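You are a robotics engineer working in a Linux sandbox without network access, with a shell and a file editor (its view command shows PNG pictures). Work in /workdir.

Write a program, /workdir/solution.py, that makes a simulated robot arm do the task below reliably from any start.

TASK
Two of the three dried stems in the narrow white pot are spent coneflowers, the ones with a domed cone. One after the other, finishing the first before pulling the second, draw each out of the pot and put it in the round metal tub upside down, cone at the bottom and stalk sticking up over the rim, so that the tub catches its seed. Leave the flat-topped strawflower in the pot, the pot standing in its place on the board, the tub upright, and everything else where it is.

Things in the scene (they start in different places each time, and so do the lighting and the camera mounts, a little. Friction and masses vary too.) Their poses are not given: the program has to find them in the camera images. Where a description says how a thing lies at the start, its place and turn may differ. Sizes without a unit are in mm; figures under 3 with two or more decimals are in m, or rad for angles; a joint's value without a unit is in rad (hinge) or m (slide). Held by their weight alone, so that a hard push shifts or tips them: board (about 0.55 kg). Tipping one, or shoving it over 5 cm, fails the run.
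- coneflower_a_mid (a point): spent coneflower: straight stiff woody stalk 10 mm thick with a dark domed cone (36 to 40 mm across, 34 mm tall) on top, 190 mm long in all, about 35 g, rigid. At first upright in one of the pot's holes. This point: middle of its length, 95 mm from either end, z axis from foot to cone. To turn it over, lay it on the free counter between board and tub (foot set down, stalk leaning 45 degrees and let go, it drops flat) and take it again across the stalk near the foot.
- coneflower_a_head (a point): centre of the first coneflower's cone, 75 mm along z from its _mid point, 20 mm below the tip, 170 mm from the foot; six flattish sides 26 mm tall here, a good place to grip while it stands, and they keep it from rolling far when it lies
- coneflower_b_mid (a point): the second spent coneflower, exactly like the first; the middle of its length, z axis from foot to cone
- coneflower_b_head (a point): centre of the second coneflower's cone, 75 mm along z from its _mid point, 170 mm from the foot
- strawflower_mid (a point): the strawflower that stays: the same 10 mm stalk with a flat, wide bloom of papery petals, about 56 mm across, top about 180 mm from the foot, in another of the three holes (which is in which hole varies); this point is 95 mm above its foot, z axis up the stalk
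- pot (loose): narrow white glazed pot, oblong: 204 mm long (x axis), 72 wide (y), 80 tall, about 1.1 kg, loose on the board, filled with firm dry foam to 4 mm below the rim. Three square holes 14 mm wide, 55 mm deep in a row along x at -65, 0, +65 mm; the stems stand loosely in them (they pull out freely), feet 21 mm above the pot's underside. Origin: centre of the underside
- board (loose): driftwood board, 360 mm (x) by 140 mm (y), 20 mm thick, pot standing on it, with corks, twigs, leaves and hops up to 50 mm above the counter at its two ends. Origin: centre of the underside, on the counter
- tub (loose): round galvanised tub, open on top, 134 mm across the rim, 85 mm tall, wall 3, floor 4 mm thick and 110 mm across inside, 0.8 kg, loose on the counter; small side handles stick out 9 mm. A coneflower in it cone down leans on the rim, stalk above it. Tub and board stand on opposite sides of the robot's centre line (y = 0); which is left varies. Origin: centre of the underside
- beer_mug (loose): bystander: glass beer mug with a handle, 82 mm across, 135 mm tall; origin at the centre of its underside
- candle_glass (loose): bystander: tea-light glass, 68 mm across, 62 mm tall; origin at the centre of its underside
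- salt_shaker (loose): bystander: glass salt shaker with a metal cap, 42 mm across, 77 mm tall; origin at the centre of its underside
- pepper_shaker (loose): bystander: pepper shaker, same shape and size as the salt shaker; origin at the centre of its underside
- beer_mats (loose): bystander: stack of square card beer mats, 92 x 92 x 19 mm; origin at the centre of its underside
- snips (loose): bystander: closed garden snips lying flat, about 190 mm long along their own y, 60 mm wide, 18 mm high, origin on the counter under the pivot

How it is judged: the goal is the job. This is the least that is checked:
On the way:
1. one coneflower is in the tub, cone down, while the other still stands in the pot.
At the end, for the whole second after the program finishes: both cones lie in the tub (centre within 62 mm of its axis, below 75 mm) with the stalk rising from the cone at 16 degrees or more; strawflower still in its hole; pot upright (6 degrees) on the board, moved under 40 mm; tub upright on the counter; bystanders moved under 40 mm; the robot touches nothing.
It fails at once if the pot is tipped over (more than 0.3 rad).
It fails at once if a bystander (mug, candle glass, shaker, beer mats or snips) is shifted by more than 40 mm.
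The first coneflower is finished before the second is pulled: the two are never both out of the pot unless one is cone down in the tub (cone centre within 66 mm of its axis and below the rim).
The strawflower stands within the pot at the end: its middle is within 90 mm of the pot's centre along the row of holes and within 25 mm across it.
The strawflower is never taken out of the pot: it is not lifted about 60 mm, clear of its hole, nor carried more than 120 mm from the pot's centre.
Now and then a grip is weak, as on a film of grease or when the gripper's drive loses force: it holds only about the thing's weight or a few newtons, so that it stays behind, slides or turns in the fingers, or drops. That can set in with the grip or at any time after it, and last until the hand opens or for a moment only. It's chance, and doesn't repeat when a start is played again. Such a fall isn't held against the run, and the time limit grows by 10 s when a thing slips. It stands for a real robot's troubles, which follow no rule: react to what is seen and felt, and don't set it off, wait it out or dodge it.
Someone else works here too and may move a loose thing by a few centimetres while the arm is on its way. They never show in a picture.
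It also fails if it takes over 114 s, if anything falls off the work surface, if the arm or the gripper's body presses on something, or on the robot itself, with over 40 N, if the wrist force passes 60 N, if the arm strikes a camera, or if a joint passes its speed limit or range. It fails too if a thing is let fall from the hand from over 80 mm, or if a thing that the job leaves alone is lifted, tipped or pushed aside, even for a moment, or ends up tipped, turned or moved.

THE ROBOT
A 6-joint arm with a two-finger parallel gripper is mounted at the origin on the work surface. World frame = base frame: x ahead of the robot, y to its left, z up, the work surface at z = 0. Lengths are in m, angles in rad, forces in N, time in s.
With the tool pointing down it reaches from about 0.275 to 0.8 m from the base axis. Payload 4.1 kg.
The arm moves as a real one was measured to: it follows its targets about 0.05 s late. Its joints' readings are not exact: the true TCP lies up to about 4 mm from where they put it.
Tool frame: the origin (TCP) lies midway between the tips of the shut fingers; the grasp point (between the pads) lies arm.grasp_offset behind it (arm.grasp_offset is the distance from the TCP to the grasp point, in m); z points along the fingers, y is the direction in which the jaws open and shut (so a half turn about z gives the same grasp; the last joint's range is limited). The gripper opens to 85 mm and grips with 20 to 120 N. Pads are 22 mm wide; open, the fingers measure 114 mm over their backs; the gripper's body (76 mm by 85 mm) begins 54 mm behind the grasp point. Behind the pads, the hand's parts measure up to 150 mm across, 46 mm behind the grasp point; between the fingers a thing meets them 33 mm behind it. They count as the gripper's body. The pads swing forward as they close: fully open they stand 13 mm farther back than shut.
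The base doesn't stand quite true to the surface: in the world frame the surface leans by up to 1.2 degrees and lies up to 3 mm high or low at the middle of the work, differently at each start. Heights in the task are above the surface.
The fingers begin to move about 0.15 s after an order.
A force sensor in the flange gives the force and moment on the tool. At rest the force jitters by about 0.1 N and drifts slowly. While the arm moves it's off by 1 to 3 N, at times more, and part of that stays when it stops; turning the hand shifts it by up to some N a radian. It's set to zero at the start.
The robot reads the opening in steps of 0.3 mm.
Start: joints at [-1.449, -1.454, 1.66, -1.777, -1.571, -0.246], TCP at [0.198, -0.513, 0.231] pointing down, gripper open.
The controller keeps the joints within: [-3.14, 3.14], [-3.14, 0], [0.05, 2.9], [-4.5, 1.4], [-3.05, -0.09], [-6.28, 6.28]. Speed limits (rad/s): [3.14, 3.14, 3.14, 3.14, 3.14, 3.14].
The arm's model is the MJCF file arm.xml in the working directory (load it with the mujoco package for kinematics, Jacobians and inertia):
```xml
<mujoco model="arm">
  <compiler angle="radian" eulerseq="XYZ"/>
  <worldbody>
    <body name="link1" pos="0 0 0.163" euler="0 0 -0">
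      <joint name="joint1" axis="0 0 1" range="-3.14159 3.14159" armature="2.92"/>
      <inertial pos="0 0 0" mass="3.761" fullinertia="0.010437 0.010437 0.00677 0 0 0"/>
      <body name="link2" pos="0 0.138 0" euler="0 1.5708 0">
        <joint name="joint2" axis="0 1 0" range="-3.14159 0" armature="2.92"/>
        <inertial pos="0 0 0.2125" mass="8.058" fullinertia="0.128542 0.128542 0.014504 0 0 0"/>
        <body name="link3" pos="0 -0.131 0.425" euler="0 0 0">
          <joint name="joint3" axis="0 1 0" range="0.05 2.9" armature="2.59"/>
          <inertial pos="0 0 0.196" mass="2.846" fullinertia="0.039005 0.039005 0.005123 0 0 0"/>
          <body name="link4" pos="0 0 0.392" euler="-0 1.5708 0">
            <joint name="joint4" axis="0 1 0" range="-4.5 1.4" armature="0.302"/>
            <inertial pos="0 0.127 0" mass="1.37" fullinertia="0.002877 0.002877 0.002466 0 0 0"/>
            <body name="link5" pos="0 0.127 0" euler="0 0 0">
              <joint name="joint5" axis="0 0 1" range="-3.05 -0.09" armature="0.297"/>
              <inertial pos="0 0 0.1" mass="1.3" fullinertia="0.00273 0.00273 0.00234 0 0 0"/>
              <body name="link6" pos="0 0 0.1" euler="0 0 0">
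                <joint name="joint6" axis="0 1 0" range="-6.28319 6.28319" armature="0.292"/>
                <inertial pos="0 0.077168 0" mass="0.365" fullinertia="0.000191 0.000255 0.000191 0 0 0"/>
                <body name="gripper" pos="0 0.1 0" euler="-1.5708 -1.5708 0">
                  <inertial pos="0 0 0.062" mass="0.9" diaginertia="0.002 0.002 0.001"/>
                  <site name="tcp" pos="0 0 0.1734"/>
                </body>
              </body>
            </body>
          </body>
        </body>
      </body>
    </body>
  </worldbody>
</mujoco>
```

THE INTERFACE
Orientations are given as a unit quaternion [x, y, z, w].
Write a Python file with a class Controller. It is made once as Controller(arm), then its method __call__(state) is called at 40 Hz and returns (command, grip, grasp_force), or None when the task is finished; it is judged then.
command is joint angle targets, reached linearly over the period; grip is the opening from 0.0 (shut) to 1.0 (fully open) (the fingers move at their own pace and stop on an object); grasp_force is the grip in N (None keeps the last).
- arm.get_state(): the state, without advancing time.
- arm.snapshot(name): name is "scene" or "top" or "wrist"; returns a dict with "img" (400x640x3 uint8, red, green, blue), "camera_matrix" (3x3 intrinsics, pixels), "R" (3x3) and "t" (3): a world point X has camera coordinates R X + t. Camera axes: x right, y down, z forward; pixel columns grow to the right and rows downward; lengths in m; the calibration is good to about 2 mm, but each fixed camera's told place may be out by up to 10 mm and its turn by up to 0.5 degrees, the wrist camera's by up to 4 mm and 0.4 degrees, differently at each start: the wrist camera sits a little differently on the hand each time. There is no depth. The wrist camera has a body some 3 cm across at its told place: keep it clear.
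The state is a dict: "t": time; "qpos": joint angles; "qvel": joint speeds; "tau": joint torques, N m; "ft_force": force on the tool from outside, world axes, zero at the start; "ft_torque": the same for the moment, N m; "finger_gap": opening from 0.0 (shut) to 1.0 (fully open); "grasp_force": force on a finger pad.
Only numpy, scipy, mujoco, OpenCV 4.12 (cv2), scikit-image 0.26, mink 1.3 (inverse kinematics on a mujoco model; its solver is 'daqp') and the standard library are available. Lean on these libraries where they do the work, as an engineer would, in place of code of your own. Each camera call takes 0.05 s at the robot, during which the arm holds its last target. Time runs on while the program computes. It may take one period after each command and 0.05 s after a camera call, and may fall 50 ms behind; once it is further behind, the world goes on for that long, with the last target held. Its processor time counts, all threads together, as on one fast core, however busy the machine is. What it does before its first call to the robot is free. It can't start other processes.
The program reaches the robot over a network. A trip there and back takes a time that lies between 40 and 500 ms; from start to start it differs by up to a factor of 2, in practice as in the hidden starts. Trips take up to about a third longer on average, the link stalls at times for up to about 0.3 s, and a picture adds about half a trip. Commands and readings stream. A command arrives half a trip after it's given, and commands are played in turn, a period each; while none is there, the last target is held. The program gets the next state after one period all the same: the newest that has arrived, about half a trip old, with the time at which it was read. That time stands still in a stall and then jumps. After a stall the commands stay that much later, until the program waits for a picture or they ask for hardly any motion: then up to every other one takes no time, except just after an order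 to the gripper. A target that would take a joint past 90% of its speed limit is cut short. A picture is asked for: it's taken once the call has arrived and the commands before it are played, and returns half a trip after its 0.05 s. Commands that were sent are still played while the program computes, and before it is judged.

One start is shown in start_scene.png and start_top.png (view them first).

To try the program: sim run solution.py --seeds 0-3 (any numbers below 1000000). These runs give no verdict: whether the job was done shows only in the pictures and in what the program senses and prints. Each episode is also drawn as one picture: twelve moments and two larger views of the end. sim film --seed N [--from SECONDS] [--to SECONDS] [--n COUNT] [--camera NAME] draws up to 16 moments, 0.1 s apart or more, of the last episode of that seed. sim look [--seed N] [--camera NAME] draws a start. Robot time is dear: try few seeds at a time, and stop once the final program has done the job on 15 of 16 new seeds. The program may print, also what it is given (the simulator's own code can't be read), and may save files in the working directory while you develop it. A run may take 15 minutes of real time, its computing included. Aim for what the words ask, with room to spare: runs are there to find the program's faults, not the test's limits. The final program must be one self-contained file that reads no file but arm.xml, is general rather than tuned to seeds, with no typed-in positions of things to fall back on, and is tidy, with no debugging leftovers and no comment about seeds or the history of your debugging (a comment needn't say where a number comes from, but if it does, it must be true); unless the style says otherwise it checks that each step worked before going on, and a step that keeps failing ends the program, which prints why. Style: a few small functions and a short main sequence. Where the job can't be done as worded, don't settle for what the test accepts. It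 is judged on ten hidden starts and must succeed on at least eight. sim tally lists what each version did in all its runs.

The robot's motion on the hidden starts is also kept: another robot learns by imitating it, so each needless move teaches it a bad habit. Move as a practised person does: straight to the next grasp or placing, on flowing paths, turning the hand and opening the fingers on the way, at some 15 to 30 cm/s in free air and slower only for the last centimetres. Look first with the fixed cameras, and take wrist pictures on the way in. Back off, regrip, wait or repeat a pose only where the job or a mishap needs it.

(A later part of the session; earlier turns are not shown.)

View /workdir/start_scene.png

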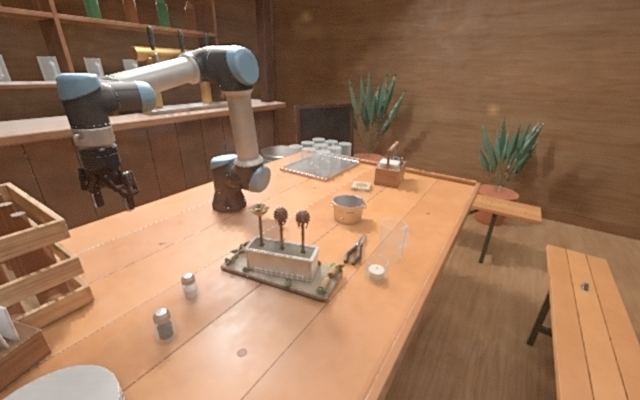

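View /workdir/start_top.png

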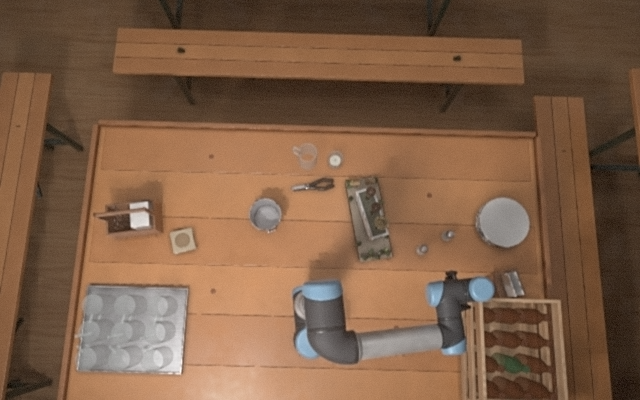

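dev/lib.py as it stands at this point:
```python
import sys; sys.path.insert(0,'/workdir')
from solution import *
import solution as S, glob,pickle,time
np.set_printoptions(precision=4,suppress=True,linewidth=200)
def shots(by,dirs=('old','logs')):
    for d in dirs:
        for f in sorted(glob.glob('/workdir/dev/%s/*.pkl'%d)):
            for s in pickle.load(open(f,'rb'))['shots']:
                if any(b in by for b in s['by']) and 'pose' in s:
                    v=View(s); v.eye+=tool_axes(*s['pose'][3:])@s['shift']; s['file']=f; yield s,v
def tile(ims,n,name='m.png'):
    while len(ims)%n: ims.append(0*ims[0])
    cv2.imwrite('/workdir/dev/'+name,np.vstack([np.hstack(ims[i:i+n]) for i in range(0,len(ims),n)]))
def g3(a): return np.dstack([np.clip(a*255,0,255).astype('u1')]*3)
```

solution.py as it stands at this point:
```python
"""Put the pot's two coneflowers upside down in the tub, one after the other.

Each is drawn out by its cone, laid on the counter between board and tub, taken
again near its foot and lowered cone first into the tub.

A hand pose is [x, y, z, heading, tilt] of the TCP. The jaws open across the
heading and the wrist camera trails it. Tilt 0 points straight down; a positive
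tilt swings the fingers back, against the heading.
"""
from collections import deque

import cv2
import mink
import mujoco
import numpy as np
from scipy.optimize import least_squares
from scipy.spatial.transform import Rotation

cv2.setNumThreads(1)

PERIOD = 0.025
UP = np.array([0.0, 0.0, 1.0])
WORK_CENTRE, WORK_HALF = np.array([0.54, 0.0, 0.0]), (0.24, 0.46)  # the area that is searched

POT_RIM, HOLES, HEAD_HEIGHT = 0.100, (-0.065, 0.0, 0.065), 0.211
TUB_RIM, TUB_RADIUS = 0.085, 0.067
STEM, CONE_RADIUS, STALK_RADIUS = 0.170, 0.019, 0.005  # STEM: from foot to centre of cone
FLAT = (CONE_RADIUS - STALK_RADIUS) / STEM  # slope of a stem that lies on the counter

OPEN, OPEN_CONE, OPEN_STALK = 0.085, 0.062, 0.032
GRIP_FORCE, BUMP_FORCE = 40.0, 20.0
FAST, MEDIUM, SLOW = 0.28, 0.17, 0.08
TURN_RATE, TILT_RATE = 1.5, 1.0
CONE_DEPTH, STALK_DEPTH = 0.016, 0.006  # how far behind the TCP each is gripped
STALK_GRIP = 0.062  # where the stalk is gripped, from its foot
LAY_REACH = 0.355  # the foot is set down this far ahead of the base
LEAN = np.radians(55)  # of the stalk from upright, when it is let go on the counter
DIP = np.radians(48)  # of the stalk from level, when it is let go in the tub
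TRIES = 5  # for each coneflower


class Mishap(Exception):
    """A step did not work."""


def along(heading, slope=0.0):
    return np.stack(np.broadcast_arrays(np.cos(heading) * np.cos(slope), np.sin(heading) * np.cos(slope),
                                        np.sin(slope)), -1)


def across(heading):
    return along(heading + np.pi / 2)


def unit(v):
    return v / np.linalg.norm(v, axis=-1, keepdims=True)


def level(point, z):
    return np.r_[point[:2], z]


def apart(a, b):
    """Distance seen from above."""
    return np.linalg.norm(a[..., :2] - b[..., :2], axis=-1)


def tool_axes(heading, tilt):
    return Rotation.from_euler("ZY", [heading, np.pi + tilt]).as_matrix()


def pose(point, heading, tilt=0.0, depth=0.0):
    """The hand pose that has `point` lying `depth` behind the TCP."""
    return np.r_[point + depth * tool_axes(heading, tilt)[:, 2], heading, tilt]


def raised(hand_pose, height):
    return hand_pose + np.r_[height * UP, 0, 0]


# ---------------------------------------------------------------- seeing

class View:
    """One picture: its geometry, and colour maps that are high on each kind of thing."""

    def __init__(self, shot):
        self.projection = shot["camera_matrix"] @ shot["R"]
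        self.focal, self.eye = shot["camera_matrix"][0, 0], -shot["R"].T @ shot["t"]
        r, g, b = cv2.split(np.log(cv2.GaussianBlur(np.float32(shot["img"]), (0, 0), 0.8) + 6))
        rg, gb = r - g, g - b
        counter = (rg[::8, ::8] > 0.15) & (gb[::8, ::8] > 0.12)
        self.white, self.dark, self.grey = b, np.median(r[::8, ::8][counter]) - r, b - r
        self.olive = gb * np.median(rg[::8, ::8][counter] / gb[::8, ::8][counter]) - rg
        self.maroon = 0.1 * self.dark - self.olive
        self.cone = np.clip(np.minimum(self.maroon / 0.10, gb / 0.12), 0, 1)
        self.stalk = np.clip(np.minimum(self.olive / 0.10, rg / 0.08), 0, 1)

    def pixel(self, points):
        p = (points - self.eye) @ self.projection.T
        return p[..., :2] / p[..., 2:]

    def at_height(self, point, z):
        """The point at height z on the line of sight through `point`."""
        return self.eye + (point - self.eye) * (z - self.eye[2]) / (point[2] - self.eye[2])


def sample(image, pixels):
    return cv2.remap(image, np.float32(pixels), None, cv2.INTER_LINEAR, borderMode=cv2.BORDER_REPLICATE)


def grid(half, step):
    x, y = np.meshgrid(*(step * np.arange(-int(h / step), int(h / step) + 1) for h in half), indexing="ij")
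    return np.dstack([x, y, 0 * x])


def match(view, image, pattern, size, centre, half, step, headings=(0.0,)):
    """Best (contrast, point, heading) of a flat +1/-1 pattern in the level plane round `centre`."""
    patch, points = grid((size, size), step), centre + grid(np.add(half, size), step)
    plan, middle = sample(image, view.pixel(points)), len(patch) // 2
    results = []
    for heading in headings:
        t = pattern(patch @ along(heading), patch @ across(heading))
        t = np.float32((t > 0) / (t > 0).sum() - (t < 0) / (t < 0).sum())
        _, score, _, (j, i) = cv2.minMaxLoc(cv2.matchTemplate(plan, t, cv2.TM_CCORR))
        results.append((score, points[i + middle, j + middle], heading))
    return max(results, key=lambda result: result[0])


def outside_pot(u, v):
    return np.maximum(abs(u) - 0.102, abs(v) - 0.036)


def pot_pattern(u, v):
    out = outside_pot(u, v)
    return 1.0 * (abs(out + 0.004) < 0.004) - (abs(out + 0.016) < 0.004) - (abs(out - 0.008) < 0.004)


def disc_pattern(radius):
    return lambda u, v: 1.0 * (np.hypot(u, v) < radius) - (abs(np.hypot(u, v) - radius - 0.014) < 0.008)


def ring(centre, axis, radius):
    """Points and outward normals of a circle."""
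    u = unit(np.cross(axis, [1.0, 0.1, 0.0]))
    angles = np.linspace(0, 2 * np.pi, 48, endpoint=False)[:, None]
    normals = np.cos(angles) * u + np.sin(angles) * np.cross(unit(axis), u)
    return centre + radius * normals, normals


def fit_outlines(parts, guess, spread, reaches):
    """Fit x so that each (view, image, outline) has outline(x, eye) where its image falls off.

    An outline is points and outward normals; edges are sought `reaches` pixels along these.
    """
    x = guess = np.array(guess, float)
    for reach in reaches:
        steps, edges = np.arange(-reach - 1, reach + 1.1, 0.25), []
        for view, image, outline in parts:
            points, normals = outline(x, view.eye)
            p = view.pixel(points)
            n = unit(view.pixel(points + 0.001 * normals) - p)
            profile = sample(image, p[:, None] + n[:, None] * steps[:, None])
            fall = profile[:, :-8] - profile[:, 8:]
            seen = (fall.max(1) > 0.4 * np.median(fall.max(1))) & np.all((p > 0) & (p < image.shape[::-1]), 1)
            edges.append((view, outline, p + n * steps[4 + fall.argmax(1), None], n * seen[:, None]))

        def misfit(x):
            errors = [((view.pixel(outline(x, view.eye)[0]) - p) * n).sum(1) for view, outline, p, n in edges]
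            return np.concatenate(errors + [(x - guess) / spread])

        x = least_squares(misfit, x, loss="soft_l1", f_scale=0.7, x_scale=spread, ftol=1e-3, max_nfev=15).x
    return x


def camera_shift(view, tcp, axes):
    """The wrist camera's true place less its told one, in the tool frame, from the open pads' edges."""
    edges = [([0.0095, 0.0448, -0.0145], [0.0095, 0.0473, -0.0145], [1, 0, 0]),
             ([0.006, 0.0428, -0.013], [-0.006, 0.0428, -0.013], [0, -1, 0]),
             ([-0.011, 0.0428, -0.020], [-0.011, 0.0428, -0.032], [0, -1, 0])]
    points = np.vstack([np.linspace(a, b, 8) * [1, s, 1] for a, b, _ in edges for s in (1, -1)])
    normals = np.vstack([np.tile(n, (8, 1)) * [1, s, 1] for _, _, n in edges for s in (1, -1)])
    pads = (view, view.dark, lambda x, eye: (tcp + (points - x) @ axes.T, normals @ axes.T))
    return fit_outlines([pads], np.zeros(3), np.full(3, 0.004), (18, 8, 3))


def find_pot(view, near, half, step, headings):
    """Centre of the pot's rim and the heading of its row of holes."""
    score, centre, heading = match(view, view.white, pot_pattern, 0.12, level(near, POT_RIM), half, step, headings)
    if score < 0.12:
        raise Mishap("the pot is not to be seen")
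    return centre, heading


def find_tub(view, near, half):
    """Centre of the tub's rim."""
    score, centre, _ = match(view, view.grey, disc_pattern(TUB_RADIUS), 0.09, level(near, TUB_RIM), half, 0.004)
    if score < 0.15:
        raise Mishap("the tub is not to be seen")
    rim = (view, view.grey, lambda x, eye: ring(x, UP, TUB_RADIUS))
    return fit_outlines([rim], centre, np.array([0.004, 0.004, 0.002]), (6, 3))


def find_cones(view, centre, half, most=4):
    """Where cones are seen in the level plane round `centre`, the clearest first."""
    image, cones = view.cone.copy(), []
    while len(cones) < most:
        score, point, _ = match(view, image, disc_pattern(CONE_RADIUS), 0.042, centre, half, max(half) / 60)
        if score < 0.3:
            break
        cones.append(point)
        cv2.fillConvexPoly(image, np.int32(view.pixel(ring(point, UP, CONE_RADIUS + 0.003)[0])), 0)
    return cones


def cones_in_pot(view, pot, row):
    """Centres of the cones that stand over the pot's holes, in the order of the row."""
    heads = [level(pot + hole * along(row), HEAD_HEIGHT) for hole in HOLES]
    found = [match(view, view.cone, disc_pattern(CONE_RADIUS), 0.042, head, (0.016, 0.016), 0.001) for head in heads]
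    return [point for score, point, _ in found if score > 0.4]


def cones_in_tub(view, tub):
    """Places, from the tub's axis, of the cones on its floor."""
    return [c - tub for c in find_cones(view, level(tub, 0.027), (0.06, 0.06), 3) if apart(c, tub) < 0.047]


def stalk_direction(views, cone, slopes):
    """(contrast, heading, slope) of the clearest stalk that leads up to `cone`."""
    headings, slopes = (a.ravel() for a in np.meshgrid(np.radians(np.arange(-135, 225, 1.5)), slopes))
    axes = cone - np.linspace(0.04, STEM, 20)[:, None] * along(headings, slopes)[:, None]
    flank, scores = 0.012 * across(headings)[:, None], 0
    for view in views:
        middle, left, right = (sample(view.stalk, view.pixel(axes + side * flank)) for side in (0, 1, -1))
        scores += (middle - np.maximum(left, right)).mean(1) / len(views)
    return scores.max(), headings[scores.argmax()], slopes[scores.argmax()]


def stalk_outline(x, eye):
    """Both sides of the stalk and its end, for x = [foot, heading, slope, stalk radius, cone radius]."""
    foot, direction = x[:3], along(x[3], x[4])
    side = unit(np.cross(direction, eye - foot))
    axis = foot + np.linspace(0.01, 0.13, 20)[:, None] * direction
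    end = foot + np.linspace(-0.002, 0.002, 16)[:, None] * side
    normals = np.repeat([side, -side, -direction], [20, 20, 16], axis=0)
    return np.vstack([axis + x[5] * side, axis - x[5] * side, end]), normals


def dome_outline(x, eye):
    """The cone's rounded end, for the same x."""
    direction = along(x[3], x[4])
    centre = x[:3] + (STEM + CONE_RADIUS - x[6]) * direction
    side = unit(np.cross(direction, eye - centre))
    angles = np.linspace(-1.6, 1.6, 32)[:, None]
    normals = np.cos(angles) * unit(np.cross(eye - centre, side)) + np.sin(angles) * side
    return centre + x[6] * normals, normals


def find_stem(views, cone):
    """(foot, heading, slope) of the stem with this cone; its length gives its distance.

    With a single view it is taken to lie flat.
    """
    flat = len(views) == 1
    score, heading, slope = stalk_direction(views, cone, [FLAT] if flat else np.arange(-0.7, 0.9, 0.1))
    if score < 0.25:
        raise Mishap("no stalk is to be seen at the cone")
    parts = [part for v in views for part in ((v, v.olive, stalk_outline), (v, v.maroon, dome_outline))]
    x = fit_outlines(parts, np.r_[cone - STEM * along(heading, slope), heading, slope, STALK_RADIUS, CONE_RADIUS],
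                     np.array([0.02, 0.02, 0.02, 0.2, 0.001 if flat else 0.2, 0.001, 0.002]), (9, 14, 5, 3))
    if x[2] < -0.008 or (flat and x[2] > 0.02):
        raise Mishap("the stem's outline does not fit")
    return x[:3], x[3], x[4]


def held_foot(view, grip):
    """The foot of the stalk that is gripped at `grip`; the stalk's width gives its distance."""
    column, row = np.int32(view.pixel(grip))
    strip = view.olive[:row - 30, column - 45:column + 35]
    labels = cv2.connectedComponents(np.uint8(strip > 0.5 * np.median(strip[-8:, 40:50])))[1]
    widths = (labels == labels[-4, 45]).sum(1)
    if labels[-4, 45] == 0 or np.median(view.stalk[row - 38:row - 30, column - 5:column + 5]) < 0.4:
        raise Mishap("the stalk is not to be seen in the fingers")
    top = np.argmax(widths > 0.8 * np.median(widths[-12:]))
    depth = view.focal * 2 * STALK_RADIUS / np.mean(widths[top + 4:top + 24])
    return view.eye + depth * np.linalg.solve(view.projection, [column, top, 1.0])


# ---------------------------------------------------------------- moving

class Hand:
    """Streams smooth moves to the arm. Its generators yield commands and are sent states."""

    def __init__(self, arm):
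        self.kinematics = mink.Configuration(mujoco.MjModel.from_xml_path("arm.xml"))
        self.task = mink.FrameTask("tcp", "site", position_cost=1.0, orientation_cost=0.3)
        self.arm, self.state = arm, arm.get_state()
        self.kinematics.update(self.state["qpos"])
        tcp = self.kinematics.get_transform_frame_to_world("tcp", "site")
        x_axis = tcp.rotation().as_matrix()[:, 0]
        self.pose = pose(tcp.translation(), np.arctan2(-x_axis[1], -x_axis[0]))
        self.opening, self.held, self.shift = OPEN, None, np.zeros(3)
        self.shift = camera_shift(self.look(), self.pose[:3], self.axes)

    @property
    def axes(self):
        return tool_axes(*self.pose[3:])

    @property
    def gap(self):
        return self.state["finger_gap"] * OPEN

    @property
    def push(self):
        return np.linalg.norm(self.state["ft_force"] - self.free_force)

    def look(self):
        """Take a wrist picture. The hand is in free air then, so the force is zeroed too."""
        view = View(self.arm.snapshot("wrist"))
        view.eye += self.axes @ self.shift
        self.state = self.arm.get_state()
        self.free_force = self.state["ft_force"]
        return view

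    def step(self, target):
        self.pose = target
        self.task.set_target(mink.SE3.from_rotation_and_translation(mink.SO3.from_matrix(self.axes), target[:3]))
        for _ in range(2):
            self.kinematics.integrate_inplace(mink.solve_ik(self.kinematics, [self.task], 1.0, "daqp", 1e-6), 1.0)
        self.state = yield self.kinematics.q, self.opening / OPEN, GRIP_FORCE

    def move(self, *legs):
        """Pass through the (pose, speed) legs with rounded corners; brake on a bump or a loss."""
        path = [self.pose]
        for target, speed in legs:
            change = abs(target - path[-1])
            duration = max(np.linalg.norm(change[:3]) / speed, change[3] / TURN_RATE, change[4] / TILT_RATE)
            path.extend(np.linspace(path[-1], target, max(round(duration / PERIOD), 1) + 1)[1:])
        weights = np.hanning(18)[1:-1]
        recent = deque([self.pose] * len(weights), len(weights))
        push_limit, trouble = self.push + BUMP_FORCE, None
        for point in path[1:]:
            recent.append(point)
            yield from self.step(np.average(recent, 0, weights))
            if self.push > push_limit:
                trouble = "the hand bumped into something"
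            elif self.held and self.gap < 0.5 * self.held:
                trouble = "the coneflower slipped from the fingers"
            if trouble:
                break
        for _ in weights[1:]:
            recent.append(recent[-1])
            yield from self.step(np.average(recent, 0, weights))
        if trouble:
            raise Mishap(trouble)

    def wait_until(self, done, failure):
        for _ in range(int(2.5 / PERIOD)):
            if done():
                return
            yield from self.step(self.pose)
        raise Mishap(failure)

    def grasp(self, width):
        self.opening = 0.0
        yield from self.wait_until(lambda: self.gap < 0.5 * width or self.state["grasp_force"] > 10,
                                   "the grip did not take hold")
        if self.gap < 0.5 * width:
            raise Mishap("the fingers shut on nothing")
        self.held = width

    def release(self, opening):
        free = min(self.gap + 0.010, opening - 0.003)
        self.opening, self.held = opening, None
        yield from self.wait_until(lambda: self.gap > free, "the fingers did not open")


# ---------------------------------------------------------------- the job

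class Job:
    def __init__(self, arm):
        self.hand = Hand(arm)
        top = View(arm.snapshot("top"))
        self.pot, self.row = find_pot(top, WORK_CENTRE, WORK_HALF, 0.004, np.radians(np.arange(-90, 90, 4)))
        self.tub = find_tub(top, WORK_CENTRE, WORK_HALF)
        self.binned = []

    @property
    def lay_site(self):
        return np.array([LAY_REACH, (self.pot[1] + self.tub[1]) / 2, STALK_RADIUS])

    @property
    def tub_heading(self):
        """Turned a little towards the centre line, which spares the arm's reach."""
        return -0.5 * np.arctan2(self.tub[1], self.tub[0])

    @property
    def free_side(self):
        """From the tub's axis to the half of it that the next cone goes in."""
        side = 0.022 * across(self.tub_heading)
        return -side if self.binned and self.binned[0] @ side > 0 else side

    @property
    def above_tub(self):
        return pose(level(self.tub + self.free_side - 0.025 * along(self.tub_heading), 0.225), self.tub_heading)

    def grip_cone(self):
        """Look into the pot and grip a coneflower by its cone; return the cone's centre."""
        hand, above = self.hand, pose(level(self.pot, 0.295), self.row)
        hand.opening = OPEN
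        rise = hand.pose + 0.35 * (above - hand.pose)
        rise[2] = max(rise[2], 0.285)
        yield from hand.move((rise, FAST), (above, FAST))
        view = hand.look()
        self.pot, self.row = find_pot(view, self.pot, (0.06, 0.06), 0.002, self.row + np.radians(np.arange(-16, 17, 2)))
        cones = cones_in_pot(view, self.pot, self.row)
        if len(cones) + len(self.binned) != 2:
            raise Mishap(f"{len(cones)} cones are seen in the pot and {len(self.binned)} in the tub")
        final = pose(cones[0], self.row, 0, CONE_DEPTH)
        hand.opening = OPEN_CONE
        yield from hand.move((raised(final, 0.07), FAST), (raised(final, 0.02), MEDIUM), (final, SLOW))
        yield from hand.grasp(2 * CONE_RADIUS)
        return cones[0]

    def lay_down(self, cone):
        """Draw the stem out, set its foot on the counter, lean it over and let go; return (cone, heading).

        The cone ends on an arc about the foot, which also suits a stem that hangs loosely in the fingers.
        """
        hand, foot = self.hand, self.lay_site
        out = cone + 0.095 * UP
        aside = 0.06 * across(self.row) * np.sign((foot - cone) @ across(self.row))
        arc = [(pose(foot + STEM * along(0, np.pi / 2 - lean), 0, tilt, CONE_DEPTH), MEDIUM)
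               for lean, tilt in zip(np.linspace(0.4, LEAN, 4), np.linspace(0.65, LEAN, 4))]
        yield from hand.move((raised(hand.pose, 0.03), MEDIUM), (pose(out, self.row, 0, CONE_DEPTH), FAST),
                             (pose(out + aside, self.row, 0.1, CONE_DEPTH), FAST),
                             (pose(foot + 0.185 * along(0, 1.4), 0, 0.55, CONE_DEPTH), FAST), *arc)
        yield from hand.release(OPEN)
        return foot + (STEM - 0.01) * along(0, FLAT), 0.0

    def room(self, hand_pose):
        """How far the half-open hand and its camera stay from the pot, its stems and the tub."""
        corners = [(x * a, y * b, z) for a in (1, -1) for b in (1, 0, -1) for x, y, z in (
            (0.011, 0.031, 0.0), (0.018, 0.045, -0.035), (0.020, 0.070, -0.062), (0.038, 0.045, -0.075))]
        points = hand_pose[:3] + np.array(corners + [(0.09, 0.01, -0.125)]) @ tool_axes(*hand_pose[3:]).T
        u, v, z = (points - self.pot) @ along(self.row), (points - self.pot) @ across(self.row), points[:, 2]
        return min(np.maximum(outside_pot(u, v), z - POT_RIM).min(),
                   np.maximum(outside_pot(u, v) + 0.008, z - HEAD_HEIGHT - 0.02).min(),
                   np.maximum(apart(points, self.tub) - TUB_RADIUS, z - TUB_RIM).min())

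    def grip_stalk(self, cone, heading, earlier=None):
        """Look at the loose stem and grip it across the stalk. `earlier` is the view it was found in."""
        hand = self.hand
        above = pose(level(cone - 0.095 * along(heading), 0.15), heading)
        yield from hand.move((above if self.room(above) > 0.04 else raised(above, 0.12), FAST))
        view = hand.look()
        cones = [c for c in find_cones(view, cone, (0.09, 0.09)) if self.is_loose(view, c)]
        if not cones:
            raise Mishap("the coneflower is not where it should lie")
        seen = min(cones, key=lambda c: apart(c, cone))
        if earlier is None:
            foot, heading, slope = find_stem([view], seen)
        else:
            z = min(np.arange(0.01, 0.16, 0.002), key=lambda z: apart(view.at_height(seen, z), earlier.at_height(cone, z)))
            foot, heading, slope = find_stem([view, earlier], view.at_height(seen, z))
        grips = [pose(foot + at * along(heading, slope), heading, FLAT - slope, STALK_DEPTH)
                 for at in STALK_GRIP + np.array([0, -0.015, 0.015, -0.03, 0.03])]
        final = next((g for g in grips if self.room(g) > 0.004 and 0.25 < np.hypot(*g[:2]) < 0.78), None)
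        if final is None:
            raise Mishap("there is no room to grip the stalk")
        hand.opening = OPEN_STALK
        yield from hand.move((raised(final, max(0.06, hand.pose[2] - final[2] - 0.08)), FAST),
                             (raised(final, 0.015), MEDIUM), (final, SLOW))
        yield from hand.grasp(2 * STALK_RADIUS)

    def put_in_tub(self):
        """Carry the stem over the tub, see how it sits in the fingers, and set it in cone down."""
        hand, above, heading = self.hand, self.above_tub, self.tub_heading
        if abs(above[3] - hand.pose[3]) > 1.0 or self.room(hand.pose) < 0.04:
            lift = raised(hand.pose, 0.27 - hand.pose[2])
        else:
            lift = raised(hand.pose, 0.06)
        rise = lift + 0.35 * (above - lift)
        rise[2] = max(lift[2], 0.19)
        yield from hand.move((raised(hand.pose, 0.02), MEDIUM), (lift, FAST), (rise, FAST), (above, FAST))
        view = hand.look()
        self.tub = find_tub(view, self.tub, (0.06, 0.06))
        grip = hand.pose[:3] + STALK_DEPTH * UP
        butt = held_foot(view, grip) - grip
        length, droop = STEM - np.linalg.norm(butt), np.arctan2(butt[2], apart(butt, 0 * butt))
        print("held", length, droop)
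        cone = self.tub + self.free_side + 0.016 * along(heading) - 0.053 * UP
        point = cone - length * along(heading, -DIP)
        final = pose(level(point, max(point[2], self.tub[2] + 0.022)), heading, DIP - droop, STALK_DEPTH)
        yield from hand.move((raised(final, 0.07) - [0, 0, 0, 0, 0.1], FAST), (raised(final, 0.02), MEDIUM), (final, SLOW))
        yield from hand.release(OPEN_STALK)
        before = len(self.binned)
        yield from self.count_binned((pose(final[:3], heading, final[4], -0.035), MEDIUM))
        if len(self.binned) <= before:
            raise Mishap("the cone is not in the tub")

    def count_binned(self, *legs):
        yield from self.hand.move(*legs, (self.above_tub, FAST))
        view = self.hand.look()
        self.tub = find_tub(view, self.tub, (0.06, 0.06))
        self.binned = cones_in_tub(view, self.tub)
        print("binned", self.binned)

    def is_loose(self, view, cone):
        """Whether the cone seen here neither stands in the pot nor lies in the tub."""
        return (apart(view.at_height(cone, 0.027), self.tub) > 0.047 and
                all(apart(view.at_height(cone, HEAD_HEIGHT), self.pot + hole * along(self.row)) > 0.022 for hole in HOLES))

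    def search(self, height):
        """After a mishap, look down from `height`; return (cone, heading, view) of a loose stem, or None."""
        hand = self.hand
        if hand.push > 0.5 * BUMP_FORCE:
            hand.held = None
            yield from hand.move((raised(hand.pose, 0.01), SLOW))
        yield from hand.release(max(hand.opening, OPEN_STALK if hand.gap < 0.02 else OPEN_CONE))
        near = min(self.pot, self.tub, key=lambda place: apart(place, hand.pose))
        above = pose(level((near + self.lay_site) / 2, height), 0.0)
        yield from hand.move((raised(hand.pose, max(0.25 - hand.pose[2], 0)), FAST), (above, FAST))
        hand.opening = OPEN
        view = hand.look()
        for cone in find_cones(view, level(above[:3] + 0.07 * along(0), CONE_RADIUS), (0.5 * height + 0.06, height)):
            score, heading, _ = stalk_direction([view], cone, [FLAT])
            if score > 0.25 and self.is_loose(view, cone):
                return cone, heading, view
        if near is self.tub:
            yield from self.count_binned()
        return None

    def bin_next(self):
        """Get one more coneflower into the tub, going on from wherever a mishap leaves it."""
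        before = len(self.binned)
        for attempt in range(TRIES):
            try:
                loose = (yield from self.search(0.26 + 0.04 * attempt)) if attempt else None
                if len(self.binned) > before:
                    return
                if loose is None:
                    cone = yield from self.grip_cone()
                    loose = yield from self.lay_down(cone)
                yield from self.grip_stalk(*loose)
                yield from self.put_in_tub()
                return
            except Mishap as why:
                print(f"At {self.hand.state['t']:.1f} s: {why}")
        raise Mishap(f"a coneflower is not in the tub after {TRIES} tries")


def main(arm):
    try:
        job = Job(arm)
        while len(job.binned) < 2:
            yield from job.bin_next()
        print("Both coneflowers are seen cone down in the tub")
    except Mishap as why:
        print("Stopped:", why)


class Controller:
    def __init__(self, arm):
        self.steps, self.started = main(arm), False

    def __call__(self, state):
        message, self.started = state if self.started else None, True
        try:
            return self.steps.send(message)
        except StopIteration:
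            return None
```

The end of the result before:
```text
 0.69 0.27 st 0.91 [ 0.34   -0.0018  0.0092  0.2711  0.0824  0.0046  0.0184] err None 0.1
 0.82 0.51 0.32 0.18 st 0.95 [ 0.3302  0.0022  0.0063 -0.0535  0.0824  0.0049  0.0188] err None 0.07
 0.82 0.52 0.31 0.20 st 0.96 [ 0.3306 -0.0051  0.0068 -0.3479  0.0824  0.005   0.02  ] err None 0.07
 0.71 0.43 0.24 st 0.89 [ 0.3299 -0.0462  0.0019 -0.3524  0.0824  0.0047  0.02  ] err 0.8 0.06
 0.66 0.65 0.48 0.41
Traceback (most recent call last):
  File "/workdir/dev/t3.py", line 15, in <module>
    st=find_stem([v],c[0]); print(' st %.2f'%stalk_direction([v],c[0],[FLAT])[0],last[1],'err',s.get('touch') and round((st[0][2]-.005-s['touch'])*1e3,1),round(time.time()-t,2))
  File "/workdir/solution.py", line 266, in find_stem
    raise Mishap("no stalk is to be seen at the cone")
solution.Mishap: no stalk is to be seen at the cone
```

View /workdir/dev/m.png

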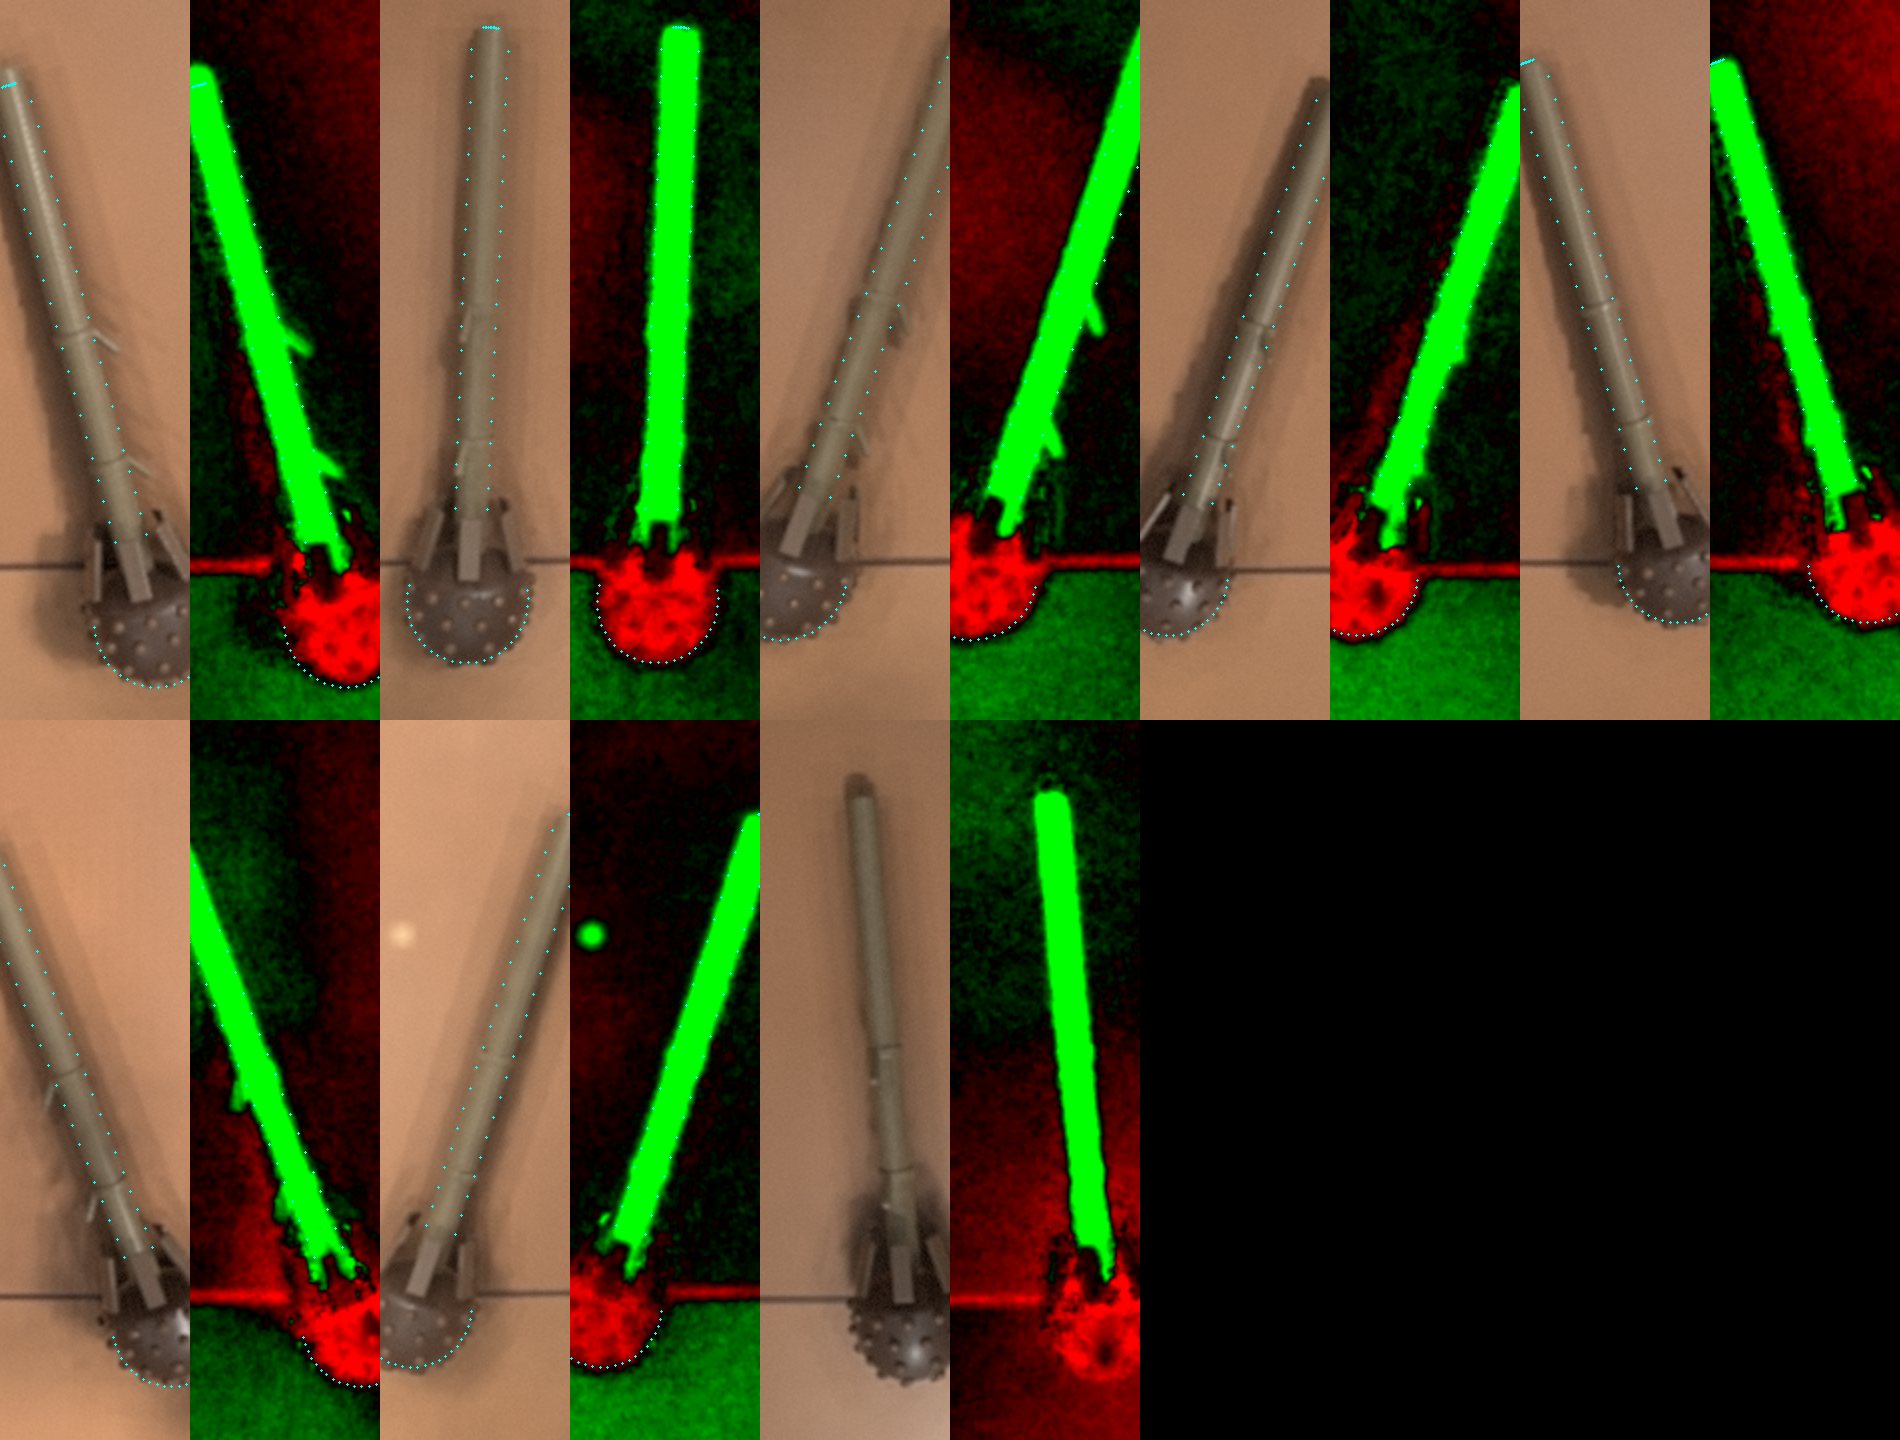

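```bash
cd /workdir; python - <<'E'
s=open('solution.py').read()
s=s.replace("self.maroon = 0.1 * self.dark - self.olive","self.maroon = 0.1 * np.minimum(self.dark, 0.7) - self.olive")
s=s.replace("np.minimum(self.maroon / 0.10, gb / 0.12)","np.minimum(self.maroon / 0.10, (gb - 0.04) / 0.10)")
open('solution.py','w').write(s)
E
cd dev; cat > t4.py <<'E'
from lib import *
ims=[]
for s,v in list(shots(('pick_up','_pick','put_in_tub'))):
    ims.append(cv2.resize(np.hstack([s['img'][...,::-1],(np.dstack([0*v.cone,v.stalk,v.cone])*255).astype('u1')]),None,fx=.7,fy=.7))
tile(ims,2)
E
python t4.py
```

View /workdir/dev/m.png

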